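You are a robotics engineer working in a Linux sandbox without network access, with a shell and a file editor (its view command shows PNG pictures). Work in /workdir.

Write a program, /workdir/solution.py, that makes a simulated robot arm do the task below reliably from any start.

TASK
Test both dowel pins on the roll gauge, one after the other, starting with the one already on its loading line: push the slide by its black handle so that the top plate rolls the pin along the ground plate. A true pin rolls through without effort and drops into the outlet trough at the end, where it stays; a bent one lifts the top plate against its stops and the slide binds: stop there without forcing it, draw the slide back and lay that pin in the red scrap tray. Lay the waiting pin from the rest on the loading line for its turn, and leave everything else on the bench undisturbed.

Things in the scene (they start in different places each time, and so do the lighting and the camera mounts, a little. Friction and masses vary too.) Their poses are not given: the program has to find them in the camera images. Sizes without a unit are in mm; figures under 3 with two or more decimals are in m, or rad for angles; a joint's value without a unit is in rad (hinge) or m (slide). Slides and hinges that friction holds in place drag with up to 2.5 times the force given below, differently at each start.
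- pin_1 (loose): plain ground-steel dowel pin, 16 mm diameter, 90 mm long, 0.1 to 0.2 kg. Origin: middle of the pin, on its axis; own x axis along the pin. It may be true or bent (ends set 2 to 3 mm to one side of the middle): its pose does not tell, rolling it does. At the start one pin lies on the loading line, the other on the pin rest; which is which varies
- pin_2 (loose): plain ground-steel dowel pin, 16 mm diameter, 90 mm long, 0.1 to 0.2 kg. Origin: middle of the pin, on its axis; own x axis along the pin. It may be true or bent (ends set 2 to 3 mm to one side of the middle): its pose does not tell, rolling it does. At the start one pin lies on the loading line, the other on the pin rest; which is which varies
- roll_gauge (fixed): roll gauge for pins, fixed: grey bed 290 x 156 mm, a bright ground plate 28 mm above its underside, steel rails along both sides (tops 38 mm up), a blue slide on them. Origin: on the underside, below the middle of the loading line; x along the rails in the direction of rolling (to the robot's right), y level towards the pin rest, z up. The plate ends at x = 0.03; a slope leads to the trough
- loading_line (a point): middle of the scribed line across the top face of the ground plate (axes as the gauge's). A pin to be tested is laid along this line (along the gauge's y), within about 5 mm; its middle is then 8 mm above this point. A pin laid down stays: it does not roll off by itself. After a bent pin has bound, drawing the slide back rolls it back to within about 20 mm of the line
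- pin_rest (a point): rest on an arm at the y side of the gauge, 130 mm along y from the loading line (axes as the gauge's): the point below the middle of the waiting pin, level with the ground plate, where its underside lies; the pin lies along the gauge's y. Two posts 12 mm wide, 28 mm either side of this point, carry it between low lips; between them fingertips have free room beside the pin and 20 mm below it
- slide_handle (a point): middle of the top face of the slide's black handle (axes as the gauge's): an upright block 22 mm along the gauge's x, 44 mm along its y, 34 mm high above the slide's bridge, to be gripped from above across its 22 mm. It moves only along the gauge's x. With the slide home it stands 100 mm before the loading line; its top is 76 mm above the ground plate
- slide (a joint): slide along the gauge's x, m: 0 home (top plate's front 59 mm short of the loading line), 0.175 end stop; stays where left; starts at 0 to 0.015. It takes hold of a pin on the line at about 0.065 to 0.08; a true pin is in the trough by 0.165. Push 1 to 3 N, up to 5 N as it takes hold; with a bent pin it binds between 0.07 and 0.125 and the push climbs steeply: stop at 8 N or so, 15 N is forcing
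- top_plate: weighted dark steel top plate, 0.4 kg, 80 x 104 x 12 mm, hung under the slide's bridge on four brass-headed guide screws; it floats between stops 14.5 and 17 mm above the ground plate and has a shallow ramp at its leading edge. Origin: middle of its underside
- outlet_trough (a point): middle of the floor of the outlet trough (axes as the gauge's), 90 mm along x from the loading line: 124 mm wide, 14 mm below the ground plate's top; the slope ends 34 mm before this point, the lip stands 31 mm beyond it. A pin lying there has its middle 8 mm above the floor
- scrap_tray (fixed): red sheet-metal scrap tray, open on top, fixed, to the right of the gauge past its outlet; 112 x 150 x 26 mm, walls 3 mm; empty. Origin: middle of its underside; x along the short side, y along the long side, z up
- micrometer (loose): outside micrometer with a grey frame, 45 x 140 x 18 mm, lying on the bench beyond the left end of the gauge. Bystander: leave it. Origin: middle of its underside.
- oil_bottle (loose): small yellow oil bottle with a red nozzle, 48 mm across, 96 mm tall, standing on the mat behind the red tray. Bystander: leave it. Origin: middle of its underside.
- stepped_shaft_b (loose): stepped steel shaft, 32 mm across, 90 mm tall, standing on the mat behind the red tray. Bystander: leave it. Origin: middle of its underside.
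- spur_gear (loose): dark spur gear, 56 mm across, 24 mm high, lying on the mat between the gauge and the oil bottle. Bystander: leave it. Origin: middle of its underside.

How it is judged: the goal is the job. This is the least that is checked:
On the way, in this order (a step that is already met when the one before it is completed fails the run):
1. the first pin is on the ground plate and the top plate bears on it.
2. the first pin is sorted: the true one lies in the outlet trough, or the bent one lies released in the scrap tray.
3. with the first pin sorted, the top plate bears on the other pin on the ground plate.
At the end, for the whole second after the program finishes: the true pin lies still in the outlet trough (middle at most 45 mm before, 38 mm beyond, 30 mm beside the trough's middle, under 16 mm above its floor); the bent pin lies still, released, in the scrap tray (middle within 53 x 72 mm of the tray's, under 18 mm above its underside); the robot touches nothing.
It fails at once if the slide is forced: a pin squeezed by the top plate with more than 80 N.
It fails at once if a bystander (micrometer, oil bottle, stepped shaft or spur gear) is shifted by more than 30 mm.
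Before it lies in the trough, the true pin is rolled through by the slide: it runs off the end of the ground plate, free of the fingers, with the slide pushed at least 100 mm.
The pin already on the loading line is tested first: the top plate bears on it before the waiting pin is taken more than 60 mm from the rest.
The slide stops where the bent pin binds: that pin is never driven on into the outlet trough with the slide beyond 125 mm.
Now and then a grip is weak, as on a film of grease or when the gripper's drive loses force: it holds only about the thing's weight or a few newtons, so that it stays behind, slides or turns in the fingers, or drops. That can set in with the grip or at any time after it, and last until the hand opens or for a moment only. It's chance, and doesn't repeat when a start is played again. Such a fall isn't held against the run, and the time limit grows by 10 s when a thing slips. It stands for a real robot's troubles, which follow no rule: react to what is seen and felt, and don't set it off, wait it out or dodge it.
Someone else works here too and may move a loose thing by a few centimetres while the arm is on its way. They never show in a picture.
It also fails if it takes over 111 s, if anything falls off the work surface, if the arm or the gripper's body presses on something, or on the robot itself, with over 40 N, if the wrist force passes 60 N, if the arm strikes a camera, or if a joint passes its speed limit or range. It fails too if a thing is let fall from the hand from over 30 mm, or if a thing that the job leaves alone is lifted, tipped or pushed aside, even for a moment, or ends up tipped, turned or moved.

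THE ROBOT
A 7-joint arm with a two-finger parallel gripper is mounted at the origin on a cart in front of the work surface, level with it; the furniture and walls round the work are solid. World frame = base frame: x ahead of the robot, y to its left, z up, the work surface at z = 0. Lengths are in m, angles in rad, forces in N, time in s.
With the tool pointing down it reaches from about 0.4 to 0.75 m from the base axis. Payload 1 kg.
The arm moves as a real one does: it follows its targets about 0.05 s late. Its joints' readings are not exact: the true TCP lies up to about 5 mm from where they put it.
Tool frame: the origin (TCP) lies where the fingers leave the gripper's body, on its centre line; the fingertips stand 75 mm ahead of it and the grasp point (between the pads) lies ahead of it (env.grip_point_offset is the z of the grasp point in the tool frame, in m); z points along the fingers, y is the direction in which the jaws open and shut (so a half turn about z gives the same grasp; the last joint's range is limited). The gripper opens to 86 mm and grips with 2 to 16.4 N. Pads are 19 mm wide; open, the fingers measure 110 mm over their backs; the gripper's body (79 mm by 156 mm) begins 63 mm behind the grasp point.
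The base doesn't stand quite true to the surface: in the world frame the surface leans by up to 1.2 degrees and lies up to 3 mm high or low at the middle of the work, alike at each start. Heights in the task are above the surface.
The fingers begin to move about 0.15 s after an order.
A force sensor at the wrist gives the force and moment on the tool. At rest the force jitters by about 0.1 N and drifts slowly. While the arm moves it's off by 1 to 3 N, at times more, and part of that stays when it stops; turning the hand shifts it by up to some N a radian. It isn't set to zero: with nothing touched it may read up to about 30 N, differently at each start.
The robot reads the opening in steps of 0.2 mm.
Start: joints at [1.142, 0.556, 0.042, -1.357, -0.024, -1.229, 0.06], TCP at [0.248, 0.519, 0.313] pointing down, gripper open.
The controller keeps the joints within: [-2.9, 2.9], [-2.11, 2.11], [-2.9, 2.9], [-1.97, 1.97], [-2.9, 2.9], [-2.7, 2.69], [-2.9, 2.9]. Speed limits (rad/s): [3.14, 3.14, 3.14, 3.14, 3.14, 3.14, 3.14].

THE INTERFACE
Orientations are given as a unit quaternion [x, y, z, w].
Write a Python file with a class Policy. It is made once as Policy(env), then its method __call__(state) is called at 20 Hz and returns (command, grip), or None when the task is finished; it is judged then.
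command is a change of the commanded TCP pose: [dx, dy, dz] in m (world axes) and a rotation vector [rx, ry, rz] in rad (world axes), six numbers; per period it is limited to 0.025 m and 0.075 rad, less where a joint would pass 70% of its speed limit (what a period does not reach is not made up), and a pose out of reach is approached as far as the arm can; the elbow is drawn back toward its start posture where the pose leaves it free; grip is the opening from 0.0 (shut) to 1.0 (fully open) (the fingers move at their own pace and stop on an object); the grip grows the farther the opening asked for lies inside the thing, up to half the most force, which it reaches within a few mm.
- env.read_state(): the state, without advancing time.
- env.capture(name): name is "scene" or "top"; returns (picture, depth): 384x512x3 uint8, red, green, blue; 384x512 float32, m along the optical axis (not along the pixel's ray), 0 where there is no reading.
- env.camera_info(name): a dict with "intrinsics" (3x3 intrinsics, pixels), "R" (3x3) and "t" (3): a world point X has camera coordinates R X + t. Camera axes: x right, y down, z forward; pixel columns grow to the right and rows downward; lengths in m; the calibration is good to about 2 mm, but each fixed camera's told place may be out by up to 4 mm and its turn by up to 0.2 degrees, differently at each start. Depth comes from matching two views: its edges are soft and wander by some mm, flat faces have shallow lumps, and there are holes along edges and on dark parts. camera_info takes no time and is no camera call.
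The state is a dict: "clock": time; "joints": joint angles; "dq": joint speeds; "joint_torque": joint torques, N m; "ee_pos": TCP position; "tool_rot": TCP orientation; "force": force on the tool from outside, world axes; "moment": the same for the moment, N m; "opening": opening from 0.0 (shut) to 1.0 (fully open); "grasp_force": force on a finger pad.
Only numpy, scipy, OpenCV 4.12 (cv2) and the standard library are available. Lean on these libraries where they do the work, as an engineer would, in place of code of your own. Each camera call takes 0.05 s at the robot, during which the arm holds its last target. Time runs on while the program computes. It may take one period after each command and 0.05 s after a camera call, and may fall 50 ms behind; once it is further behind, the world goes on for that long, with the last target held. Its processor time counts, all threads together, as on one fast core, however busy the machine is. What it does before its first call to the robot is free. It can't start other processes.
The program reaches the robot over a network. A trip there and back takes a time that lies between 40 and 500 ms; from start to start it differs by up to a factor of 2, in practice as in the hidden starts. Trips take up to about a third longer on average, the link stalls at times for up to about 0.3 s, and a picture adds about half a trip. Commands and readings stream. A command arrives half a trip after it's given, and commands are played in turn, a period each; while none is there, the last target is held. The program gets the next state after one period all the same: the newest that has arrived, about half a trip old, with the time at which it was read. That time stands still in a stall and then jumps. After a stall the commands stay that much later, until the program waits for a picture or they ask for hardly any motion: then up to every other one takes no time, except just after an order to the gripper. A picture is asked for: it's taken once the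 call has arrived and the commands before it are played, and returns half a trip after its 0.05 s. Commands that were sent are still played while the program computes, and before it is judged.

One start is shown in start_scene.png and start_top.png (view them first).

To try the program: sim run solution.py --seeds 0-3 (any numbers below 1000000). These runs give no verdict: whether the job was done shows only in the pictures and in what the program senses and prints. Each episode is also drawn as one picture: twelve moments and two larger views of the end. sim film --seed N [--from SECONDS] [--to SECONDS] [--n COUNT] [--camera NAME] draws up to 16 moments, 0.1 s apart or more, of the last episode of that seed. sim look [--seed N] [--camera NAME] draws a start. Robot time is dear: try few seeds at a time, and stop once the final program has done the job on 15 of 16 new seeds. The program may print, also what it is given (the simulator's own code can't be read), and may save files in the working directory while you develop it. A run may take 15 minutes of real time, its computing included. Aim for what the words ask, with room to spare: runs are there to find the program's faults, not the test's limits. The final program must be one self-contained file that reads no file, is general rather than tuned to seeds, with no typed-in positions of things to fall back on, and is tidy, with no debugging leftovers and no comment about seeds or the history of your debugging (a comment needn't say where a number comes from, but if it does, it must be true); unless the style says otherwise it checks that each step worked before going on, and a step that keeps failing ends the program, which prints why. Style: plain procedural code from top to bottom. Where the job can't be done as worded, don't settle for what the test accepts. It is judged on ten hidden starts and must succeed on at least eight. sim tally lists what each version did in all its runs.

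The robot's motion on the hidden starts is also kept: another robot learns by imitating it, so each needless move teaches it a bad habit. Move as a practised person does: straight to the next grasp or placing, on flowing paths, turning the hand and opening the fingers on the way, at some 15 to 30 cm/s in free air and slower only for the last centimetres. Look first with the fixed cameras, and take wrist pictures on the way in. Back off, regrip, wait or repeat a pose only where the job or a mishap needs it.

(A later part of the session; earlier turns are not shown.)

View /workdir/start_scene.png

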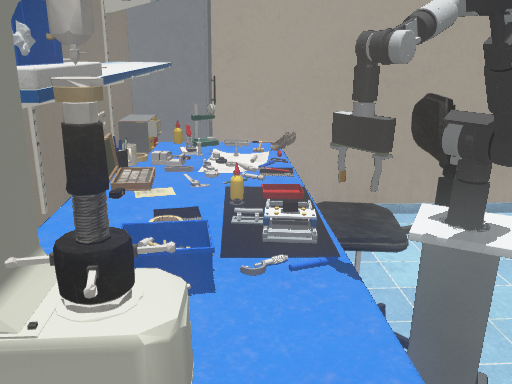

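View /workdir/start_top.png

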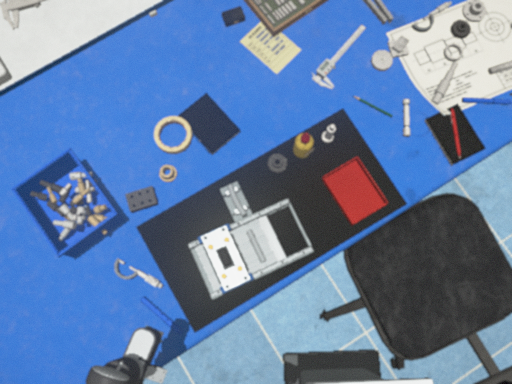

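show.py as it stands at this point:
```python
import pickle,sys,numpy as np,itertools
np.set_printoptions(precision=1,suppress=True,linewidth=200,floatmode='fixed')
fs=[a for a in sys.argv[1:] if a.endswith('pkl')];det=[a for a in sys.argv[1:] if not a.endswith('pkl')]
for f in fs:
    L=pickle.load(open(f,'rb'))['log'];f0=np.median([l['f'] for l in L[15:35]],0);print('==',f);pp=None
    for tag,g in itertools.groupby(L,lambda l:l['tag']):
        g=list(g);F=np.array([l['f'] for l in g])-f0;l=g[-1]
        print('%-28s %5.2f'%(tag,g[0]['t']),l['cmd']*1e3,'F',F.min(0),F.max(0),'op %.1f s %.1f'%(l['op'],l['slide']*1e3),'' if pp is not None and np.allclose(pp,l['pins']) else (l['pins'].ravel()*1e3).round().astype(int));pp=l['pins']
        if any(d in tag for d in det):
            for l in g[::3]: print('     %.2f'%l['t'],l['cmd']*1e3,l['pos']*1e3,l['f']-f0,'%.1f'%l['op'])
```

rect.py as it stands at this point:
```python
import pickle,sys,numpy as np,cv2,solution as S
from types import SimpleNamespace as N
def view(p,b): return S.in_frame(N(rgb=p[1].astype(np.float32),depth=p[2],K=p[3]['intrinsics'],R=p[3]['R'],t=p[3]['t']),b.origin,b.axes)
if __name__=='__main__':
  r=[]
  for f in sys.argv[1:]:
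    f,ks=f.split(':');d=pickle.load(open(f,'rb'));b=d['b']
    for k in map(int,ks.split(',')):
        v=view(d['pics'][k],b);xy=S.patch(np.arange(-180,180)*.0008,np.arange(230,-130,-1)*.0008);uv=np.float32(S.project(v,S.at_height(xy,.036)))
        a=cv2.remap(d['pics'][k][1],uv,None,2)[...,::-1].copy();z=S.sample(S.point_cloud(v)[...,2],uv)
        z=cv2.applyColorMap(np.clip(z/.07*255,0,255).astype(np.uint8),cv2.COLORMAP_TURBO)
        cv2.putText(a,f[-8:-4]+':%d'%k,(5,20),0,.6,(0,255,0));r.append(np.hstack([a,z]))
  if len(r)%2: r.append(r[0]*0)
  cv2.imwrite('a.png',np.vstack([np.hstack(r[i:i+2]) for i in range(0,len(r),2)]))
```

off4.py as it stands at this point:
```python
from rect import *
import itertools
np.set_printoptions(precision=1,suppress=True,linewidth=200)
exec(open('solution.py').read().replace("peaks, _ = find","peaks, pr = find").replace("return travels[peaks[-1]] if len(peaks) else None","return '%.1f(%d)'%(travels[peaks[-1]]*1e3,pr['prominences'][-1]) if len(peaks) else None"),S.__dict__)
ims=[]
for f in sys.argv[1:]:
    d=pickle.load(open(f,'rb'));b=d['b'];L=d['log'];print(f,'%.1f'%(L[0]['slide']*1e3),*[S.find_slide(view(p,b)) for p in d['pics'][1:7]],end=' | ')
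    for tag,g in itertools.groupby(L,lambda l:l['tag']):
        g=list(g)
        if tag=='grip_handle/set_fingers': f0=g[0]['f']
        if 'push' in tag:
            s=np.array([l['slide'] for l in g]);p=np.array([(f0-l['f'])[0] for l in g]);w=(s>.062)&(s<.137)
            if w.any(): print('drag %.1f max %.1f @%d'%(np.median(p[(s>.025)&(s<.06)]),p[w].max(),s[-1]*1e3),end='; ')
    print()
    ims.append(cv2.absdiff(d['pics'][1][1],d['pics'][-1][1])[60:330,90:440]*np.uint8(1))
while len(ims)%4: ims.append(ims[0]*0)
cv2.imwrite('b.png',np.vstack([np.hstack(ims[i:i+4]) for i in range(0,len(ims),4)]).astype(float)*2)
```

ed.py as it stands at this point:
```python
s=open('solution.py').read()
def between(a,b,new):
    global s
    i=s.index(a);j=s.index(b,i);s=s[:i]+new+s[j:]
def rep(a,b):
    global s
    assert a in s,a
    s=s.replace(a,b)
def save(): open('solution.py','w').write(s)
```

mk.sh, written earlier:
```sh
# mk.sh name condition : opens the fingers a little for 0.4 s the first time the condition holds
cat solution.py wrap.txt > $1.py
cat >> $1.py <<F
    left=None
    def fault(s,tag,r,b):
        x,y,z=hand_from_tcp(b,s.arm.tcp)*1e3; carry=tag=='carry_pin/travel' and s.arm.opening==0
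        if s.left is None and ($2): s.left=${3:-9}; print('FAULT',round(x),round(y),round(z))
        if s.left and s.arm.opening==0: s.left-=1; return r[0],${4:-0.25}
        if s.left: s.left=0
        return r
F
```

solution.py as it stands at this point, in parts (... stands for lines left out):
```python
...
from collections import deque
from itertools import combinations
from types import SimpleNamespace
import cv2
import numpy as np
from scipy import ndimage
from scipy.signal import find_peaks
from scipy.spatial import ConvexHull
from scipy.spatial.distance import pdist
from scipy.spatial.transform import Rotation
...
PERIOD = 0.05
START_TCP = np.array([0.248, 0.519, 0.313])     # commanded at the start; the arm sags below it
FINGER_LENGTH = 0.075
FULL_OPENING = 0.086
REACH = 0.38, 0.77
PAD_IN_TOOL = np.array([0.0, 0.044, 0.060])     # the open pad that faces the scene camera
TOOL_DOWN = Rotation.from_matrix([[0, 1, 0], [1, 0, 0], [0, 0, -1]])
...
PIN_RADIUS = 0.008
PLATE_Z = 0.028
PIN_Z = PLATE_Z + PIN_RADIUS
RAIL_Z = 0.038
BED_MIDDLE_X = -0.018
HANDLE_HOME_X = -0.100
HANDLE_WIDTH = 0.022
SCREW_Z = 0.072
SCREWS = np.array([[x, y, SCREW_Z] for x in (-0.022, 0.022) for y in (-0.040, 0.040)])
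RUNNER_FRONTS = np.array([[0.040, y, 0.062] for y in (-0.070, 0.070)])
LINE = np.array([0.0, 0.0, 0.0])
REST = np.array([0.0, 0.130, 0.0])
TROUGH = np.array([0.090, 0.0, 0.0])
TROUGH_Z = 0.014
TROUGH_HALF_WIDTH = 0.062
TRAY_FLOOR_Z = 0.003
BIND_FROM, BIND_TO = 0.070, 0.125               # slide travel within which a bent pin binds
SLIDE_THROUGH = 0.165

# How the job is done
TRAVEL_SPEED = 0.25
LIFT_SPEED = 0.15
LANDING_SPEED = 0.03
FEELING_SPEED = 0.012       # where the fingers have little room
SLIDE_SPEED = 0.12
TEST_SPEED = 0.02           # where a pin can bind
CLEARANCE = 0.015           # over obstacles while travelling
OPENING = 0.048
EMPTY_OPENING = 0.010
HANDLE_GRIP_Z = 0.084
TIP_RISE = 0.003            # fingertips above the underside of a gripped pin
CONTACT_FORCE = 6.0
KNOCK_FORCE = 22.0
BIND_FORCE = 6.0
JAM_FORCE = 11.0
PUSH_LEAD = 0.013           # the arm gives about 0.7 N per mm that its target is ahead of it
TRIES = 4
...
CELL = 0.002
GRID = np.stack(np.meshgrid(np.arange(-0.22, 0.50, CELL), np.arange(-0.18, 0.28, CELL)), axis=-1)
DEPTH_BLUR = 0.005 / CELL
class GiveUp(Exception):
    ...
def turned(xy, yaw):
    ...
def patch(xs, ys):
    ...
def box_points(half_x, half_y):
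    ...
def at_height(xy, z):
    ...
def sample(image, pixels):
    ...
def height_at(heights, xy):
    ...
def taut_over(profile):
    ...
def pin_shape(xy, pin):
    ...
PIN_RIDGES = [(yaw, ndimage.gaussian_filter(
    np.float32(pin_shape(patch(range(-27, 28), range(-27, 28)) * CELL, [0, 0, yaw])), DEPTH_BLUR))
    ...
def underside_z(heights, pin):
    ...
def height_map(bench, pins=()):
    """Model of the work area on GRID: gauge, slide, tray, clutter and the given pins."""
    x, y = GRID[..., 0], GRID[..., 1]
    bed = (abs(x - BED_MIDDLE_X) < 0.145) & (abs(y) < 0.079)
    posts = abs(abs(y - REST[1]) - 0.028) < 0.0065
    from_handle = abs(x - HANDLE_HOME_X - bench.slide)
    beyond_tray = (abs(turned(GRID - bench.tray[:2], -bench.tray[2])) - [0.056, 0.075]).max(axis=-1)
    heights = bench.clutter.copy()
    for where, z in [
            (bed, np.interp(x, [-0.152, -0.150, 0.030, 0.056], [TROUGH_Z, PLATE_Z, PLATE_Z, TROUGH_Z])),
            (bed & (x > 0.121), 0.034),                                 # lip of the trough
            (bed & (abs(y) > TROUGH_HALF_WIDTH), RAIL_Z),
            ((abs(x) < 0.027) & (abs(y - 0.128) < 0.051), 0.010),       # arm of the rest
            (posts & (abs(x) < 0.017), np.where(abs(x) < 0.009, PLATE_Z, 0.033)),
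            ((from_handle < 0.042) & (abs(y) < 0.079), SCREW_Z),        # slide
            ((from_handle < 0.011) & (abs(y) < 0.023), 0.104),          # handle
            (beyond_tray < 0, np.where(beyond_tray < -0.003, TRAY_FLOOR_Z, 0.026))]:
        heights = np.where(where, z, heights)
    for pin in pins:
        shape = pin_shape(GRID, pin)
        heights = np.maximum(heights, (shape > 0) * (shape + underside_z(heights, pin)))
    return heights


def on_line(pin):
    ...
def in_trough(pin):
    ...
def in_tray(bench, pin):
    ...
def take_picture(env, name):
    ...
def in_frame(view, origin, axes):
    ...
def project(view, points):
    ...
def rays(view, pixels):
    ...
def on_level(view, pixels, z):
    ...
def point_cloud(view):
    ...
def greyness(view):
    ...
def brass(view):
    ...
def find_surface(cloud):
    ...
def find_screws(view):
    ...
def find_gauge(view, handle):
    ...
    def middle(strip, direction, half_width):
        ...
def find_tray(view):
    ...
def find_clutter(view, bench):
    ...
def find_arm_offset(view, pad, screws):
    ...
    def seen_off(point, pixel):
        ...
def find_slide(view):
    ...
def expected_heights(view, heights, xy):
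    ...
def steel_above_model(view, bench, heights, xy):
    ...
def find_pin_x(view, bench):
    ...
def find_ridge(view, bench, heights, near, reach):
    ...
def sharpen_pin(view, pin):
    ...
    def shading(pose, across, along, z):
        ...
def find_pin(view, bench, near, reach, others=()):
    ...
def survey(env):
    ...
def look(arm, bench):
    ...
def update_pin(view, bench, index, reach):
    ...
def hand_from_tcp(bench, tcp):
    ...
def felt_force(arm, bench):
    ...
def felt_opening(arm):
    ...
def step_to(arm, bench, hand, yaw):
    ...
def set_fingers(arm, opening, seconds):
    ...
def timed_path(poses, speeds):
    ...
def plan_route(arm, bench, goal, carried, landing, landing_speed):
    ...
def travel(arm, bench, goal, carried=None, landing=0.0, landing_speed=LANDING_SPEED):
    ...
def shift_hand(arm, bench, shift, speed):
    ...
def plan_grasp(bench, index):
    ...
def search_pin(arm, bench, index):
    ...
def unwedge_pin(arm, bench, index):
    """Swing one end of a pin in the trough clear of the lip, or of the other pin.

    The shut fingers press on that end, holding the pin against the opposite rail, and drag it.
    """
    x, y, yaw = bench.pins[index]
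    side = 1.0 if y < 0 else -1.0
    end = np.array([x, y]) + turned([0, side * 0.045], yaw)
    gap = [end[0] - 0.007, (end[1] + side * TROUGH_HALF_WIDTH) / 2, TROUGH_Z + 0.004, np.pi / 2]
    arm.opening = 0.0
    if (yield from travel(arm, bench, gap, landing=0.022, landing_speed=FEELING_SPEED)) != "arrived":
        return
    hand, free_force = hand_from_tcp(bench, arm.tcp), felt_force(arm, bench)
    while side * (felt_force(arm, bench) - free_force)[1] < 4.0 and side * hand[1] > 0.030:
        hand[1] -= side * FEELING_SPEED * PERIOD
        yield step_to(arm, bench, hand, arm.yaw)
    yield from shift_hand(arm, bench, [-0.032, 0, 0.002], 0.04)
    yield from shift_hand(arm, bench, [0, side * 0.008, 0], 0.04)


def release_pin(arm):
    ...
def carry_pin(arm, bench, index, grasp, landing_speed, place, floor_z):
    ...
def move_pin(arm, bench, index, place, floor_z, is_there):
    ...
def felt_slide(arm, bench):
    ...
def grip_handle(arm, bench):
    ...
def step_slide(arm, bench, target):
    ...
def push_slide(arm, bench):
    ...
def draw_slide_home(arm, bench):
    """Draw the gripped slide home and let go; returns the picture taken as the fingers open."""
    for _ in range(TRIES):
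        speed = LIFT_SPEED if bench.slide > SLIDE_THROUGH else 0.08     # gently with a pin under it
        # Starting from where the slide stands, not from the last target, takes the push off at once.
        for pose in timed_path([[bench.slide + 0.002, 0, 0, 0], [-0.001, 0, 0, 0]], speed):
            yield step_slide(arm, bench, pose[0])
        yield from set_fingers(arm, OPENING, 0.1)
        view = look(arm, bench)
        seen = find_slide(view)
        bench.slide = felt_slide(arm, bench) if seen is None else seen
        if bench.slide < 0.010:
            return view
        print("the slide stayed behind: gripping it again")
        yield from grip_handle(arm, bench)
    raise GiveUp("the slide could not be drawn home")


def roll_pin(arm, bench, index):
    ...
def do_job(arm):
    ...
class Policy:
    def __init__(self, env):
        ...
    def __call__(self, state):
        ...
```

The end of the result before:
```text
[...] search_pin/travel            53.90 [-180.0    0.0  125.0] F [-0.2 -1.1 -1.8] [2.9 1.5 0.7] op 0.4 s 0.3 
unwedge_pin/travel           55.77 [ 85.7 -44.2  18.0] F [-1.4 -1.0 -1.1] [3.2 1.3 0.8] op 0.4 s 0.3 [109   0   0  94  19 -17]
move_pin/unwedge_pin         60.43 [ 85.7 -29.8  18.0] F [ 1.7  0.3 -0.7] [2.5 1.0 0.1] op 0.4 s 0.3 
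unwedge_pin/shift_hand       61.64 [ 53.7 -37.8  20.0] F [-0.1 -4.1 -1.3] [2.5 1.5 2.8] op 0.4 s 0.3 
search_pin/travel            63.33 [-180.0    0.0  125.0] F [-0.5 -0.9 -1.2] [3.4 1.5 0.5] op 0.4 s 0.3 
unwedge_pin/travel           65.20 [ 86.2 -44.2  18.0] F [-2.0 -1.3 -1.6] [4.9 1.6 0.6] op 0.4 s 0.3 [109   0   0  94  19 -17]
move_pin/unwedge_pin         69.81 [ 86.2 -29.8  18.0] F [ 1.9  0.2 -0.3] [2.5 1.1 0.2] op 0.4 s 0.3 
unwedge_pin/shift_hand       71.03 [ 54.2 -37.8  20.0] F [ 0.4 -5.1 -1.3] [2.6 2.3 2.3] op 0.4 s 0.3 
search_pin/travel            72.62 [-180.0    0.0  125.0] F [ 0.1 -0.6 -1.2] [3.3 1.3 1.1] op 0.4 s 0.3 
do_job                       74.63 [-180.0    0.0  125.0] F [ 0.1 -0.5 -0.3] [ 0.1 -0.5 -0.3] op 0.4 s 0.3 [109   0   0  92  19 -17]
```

```bash
cd /workdir; python3 show.py data/r_18230183.pkl move_pin/unw shift_hand | sed -n '/^move_pin.unwedge_pin  *35/,/^search/p' | cut -c1-110;  python3 rect.py data/r_18230183.pkl:4,5,6,7,8,9 data/r_18260671.pkl:6,7 data/r_18111484.pkl:3,4; python3 off4.py data/r_18111484.pkl;  python3 show.py data/r_18111484.pkl draw_slide | head -22 | cut -c1-130
```

View /workdir/a.png

```text
move_pin/unwedge_pin         35.17 [ 99.6 -29.7  18.0] F [-0.2 -2.3 -0.6] [ 0.5 -1.3 -0.0] op 0.4 s -0.5 
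     35.17 [ 99.6 -43.5  18.0] [ 99.7 -44.3  20.5] [ 0.1 -1.4 -0.2] 0.4
     35.28 [ 99.6 -41.7  18.0] [ 99.7 -44.3  19.1] [ 0.3 -1.6 -0.4] 0.4
     35.43 [ 99.6 -39.9  18.0] [ 99.7 -44.3  18.3] [ 0.1 -1.8 -0.4] 0.4
     35.57 [ 99.6 -38.1  18.0] [ 99.7 -43.3  18.4] [ 0.2 -2.3 -0.1] 0.4
     35.77 [ 99.6 -36.3  18.0] [ 99.7 -40.8  18.3] [-0.0 -1.8 -0.4] 0.4
     35.92 [ 99.6 -34.5  18.0] [ 99.7 -39.1  18.4] [-0.0 -1.6 -0.3] 0.4
     36.06 [ 99.6 -32.7  18.0] [ 99.7 -37.5  18.4] [-0.0 -1.5 -0.5] 0.4
     36.22 [ 99.6 -30.9  18.0] [ 99.7 -35.7  18.3] [ 0.2 -1.5 -0.2] 0.4
unwedge_pin/shift_hand       36.37 [ 67.6 -37.7  20.0] F [-0.7 -7.3 -0.6] [ 1.5 -1.3  2.7] op 0.4 s -0.5 
     36.37 [ 99.6 -29.7  18.0] [ 99.8 -34.8  18.2] [-0.1 -2.6  0.3] 0.4
     36.51 [ 97.2 -29.7  18.1] [ 99.8 -34.1  18.0] [-0.2 -4.2  1.3] 0.4
     36.63 [ 91.6 -29.7  18.5] [ 99.9 -33.4  17.8] [-0.1 -6.3  2.1] 0.4
     36.82 [ 85.7 -29.7  18.9] [ 99.9 -32.9  17.7] [ 0.6 -7.3  2.6] 0.4
     36.95 [ 79.7 -29.7  19.2] [ 97.9 -32.8  17.9] [ 1.3 -7.1  1.8] 0.4
     37.09 [ 73.7 -29.7  19.6] [ 90.5 -31.2  18.3] [-0.3 -4.8 -0.1] 0.4
     37.19 [ 68.8 -29.7  19.9] [ 85.6 -28.6  19.0] [ 0.3 -2.0 -0.2] 0.4
     37.19 [ 67.6 -29.7  20.0] [ 85.6 -28.6  19.0] [ 0.3 -2.0 -0.2] 0.4
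     37.57 [ 67.6 -30.1  20.0] [ 75.0 -28.9  20.0] [ 0.8 -1.4 -0.6] 0.4
     37.71 [ 67.6 -33.7  20.0] [ 70.6 -29.9  20.1] [-0.5 -1.6 -0.2] 0.4
     37.85 [ 67.6 -37.3  20.0] [ 67.1 -30.1  20.2] [ 0.0 -1.7 -0.4] 0.4
     38.01 [ 67.6 -37.7  20.0] [ 67.9 -29.7  20.6] [ 0.1 -1.4  0.0] 0.4
search_pin/travel            38.06 [300.0  -0.0 125.0] F [-1.2 -2.9 -1.3] [0.8 0.4 0.6] op 0.4 s -0.5 
data/r_18111484.pkl 10.7 10.8(0) 9.5(0) 5.3(0) 5.3(0) 5.5(0) | drag 0.7 max 5.8 @81; drag 0.3 max 1.7 @164; 
== data/r_18111484.pkl
grip_handle/travel            0.00 [-89.2  -0.0  84.0] F [-2.7 -1.5 -0.8] [1.4 0.9 1.5] op 47.9 s 10.7 [ -5  -1 -17  -1 134 -35]
grip_handle/set_fingers       2.88 [-89.2  -0.0  84.0] F [-0.5 -0.6 -0.4] [-0.1  0.2 -0.0] op 47.9 s 10.7 
roll_pin/push_slide           3.33 [-9.0 -0.6 83.5] F [ -6.2  -5.6 -13.8] [1.1 4.9 0.3] op 22.3 s 81.8 
do_job/draw_slide_home        5.53 [-101.0   -1.0   84.3] F [-9.4 -7.2  0.1] [ 1.6 -6.1  2.9] op 22.3 s 82.2 
     5.53 [-16.0  -0.6  83.6] [-17.8  -1.5  83.9] [-6.7 -6.1  1.0] 22.3
     5.68 [-20.6  -0.8  83.9] [-16.6  -1.4  83.8] [-8.4 -6.5  2.4] 22.3
     5.84 [-31.8  -0.8  84.1] [-15.7  -1.4  83.8] [-7.3 -6.3  1.6] 22.3
     5.97 [-43.8  -0.9  84.1] [-17.1  -1.3  83.8] [-3.8 -6.5  0.3] 22.3
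     6.12 [-55.8  -1.0  84.2] [-21.7  -1.1  83.7] [ 1.3 -6.9  2.7] 22.3
     6.30 [-67.8  -1.0  84.3] [-36.8  -1.0  83.7] [ 0.9 -7.2  2.9] 22.3
     6.43 [-79.8  -1.0  84.3] [-46.8  -1.0  83.7] [ 1.3 -6.7  2.6] 22.3
     6.58 [-91.7  -1.0  84.4] [-59.3  -0.9  83.7] [ 0.5 -6.7  2.0] 22.3
     6.73 [-99.8  -1.0  84.4] [-71.1  -0.9  83.7] [ 1.1 -7.1  2.0] 22.3
     6.89 [-101.0   -1.0   84.3] [-83.8  -0.8  83.7] [ 1.0 -6.8  1.9] 22.3
draw_slide_home/set_fingers   6.94 [-101.0   -1.0   84.3] F [ 0.2 -7.3  2.3] [ 1.4 -7.1  2.5] op 22.3 s 82.2 
     6.94 [-101.0   -1.0   84.3] [-87.6  -0.8  83.7] [ 1.4 -7.3  2.3] 22.3
carry_pin/travel              7.05 [-2.0 -0.9 31.0] F [-2.2 -6.9 -1.2] [0.9 0.7 2.2] op 46.0 s 5.3 [ -2  -1 -17  -1 134 -35]
carry_pin/set_fingers         9.19 [-2.0 -0.9 31.0] F [-0.4 -0.7 -0.3] [ 0.1 -0.4 -0.0] op 46.0 s 5.3 
carry_pin/travel              9.54 [273.0  -2.0   6.5] F [-2.4 -3.0 -3.5] [2.0 1.4 1.5] op 15.9 s 5.3 
release_pin/set_fingers      11.54 [273.0  -2.0   6.5] F [-0.5 -1.2 -2.7] [ 0.5  0.0 -1.9] op 15.9 s 5.3 [273  -2   0  -1 134 -35]
carry_pin/travel             11.84 [ -0.5 133.5  31.0] F [-2.8 -1.8 -2.3] [2.4 1.0 1.4] op 46.0 s 5.3 [273  -2   0  -1 134 -35]
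[ WARN:0@0.610] global loadsave.cpp:1063 imwrite_ Unsupported depth image for selected encoder is fallbacked to CV_8U.
```

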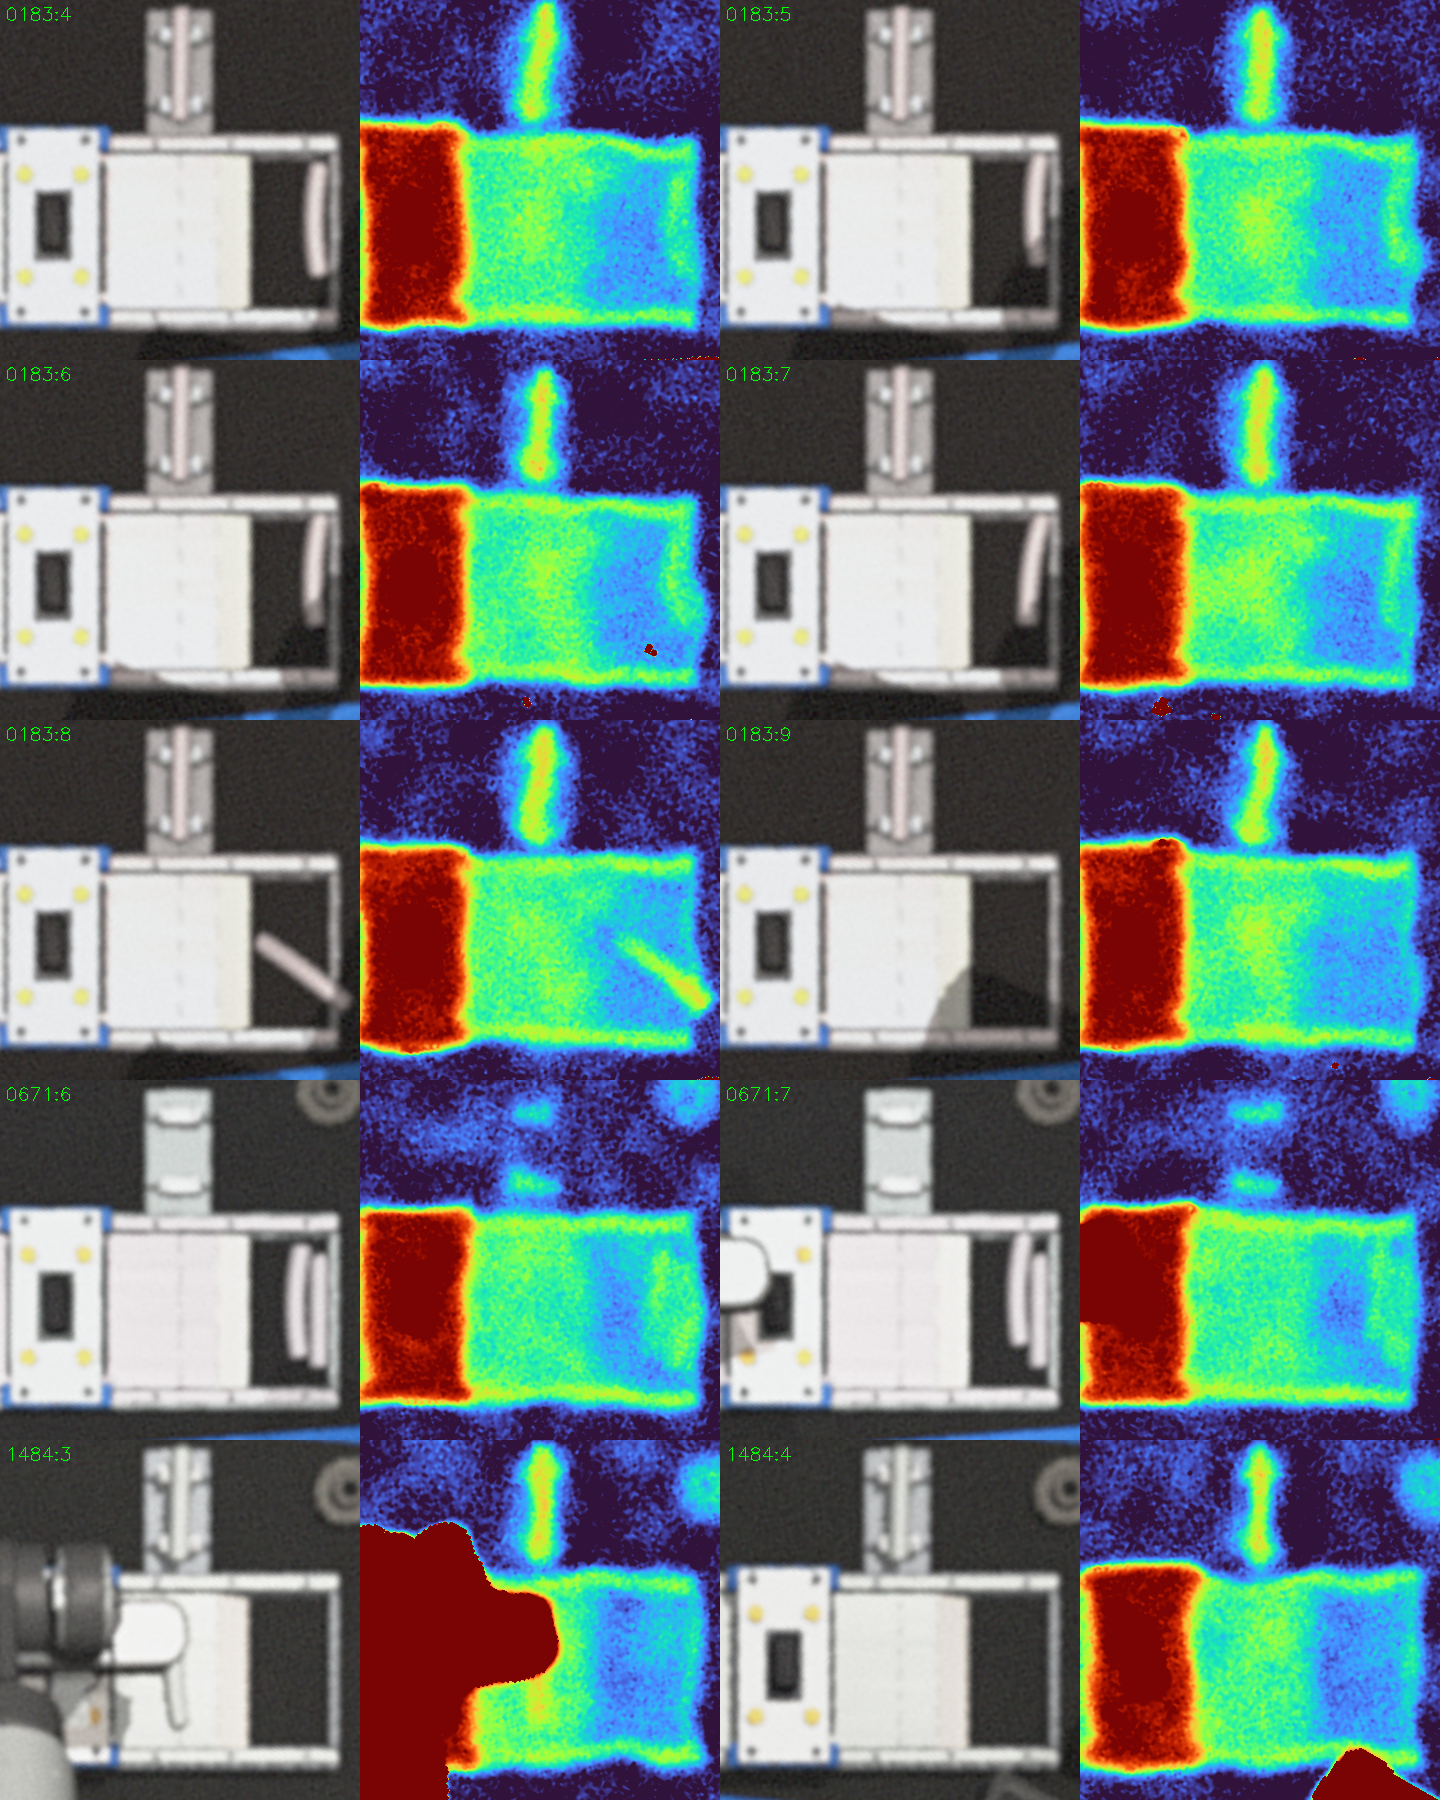

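```bash
cd /workdir; python3 - <<'E'
from ed import *
rep("    gap = [end[0] - 0.007, (end[1]","    gap = [min(end[0], LIP_X - 0.013), (end[1]")
rep("(x > 0.121), 0.034","(x > LIP_X), 0.034")
rep("TROUGH_Z = 0.014\n","TROUGH_Z = 0.014\nLIP_X = 0.121\n")
rep("< 4.0 and side * hand[1] > 0.030","< 7.0 and side * hand[1] > 0.023")
rep("[-0.032, 0, 0.002], 0.04)","[-0.036, 0, 0.002], 0.03)")
rep("[0, side * 0.008, 0], 0.04)","[0, side * 0.012, 0], 0.04)")
rep("[-0.001, 0, 0, 0]","[-0.002, 0, 0, 0]")
rep("if bench.slide < 0.010:","if bench.slide < 0.015:")
save()
E
mv data/r_* old
bash mk.sh f3 "carry and 10<x<60 and y<50" ; sim run f3.py --seeds 4-5
python3 show.py data/r_*.pkl | grep -v "set_fing\|slide\|handle" | cut -c1-170
```

```text
seed 4: ran (68.12 s, 2.14 s of it while the program computed)
  peaks (forces smoothed over 0.04 s; joint_speed as a share of its limit): {'wrist_N': 15.44, 'joint_speed': 0.42}
  printed:
    pin 1 is true: it rolled through
    pin 2 is bent: the slide bound
    FAULT 14 2 54
    pin 2 was missed, slipped or met something: looking for it
    pin 2 is wedged in the trough: freeing it
    pin 2 is wedged in the trough: freeing it
    pin 2 was missed, slipped or met something: looking for it
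    pin 2 was missed, slipped or met something: looking for it
    data/r_18431170.pkl [4.5 5.8 5. ]
seed 5: ran (43.82 s, 1.2 s of it while the program computed)
  peaks (forces smoothed over 0.04 s; joint_speed as a share of its limit): {'wrist_N': 13.57, 'joint_speed': 0.34}
  printed:
    pin 1 is bent: the slide bound
    FAULT 18 4 55
    pin 1 was missed, slipped or met something: looking for it
    pin 1 is wedged in the trough: freeing it
    pin 2 is true: it rolled through
    data/r_18379969.pkl [3.2 1.1 7.4]
seed 4 drawn, picture: /workdir/pics/film_29_4.png
seed 5 drawn, picture: /workdir/pics/film_29_5.png
2 run
== data/r_18379969.pkl
carry_pin/travel              7.03 [-4.0  2.5 31.0] F [-3.2 -3.9 -1.8] [4.6 2.1 1.1] op 46.0 s -0.5 [ -4   2  17  -1 134 -17]
carry_pin/travel              9.61 [291.2  16.5  49.1] F [-2.3 -0.9 -2.5] [0.1 1.8 0.5] op 0.4 s -0.5 
search_pin/travel            11.21 [300.0  -0.0 125.0] F [-1.0 -1.5 -3.0] [1.4 1.7 0.4] op 11.8 s -0.5 
unwedge_pin/travel           11.86 [107.9 -49.2  18.0] F [-1.8 -2.3 -1.6] [0.9 1.2 1.3] op 0.4 s -0.5 [108   9   0  -1 134 -17]
move_pin/unwedge_pin         16.36 [107.9 -26.4  18.0] F [-0.4 -8.5 -0.2] [ 0.5 -1.3  5.5] op 0.4 s -0.5 
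unwedge_pin/shift_hand       18.26 [ 71.9 -38.4  20.0] F [ -1.9 -11.8  -1.1] [ 3.1 -3.3  8.6] op 0.4 s -0.5 
search_pin/travel            20.45 [300.0  -0.0 125.0] F [-1.3 -2.7 -0.7] [0.7 0.8 1.8] op 0.4 s -0.5 
carry_pin/travel             22.25 [90.9 14.2 17.0] F [-1.4 -1.5 -1.3] [2.1 1.2 0.9] op 36.1 s -0.5 [  94   22 -410   -1  134  -17]
carry_pin/travel             26.02 [375.6  12.5   6.5] F [-5.1 -2.9 -2.6] [5.1 4.0 0.5] op 15.9 s -0.5 
carry_pin/travel             28.50 [ -0.5 133.0  31.0] F [-3.5 -1.3 -1.5] [2.9 1.8 1.0] op 46.0 s -0.5 [375  21  21   0 133  -9]
carry_pin/travel             32.17 [ 0.0 -0.0 31.5] F [-0.7 -1.5 -4.3] [0.5 2.7 0.6] op 15.9 s -0.5 
do_job/shift_hand            41.63 [ 71.2  -0.4 135.2] F [-0.8 -1.8 -1.0] [0.3 1.4 7.0] op 47.9 s 165.2 
do_job                       42.24 [ 71.2  -0.4 135.2] F [ 0.1  0.3 -0.4] [ 0.1  0.3 -0.4] op 47.9 s 165.2 
== data/r_18431170.pkl
carry_pin/travel             10.59 [ -2.5 133.0  31.0] F [-1.2 -2.5 -9.3] [0.9 2.8 1.5] op 46.0 s 0.3 [109   0   0  -3 133 -17]
carry_pin/travel             13.56 [ 0.0 -0.0 31.5] F [-0.7 -1.1 -3.0] [1.0 2.5 0.4] op 15.9 s 0.3 
carry_pin/travel             22.17 [ 2.0 -0.0 31.0] F [-1.7 -1.0 -3.6] [1.1 5.3 1.5] op 46.0 s 0.3 [109   0   0   2   0   0]
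carry_pin/travel             24.77 [272.8  45.4  36.9] F [-2.1 -1.1 -3.3] [0.7 1.5 0.8] op 1.6 s 0.3 
search_pin/travel            26.30 [300.0  -0.0 125.0] F [-1.4 -0.9 -2.3] [1.7 1.1 0.8] op 27.7 s 0.3 
unwedge_pin/travel           27.02 [ 91.6 -50.6  18.0] F [-0.7 -1.4 -1.2] [3.1 3.3 1.4] op 0.4 s 0.3 [109   0   0  92   6 -17]
move_pin/unwedge_pin         31.66 [ 91.6 -25.4  18.0] F [ 1.7 -5.9 -0.9] [2.6 0.9 4.1] op 0.4 s 0.3 
unwedge_pin/shift_hand       33.71 [ 55.6 -37.4  20.0] F [  0.2 -11.3  -1.4] [ 4.8 -3.2  8.7] op 0.4 s 0.3 
search_pin/travel            35.95 [-180.0    0.0  125.0] F [ 0.1 -3.9 -2.2] [3.6 2.1 0.4] op 0.4 s 0.3 
unwedge_pin/travel           37.81 [ 74.9 -41.4  18.0] F [-2.4 -1.0 -1.6] [6.0 2.2 0.9] op 0.4 s 0.3 [ 109    0    0   89   22 -323]
move_pin/unwedge_pin         42.38 [ 74.9 -22.8  18.0] F [ 1.7 -4.1 -0.8] [2.7 1.3 3.6] op 0.4 s 0.3 
unwedge_pin/shift_hand       43.98 [ 38.9 -34.8  20.0] F [ 0.0 -9.6 -1.2] [13.1  2.6  8.7] op 0.6 s 0.3 
search_pin/travel            46.18 [-180.0    0.0  125.0] F [-0.1 -0.9 -2.0] [11.2  6.4  5.4] op 0.4 s 0.3 
carry_pin/travel             48.07 [75.6 16.6 23.0] F [-2.1 -0.2 -1.7] [1.1 1.9 1.0] op 26.0 s 0.3 [ 109    0    0   85   29 -654]
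carry_pin/travel             52.17 [144.7  21.3  55.9] F [-1.4  0.5 -1.8] [-0.4  1.5  0.9] op 0.4 s 0.3 
search_pin/travel            52.95 [300.0  -0.0 125.0] F [-2.4  0.0 -1.5] [0.8 2.3 1.1] op 47.9 s 0.3 
carry_pin/travel             53.94 [72.0  8.9 23.0] F [-2.5 -0.7 -1.4] [1.9 2.0 0.5] op 36.1 s 0.3 [ 109    0    0   86   28 -620]
carry_pin/travel             57.80 [191.6  16.8  53.5] F [-2.5 -0.2 -2.7] [0.1 2.2 2.8] op 0.4 s 0.3 
search_pin/travel            58.76 [300.0  -0.0 125.0] F [-2.7 -0.4 -1.4] [0.9 1.2 0.0] op 36.9 s 0.3 
carry_pin/travel             59.59 [75.1 16.1 19.2] F [-3.2 -1.3 -1.8] [1.9 2.9 1.1] op 26.0 s 0.3 [ 109    0    0   81   21 -637]
carry_pin/travel             63.57 [278.4  38.3   8.7] F [-2.3 -1.0 -3.1] [1.9 2.5 2.3] op 15.7 s 0.3 
do_job/shift_hand            65.78 [278.4  38.3  58.7] F [ 0.0 -0.2 -1.7] [ 0.6  0.5 -0.0] op 47.9 s 0.3 
do_job                       66.48 [278.4  38.3  58.7] F [-0.4 -0.8 -1.8] [-0.4 -0.8 -1.8] op 47.9 s 0.3
```

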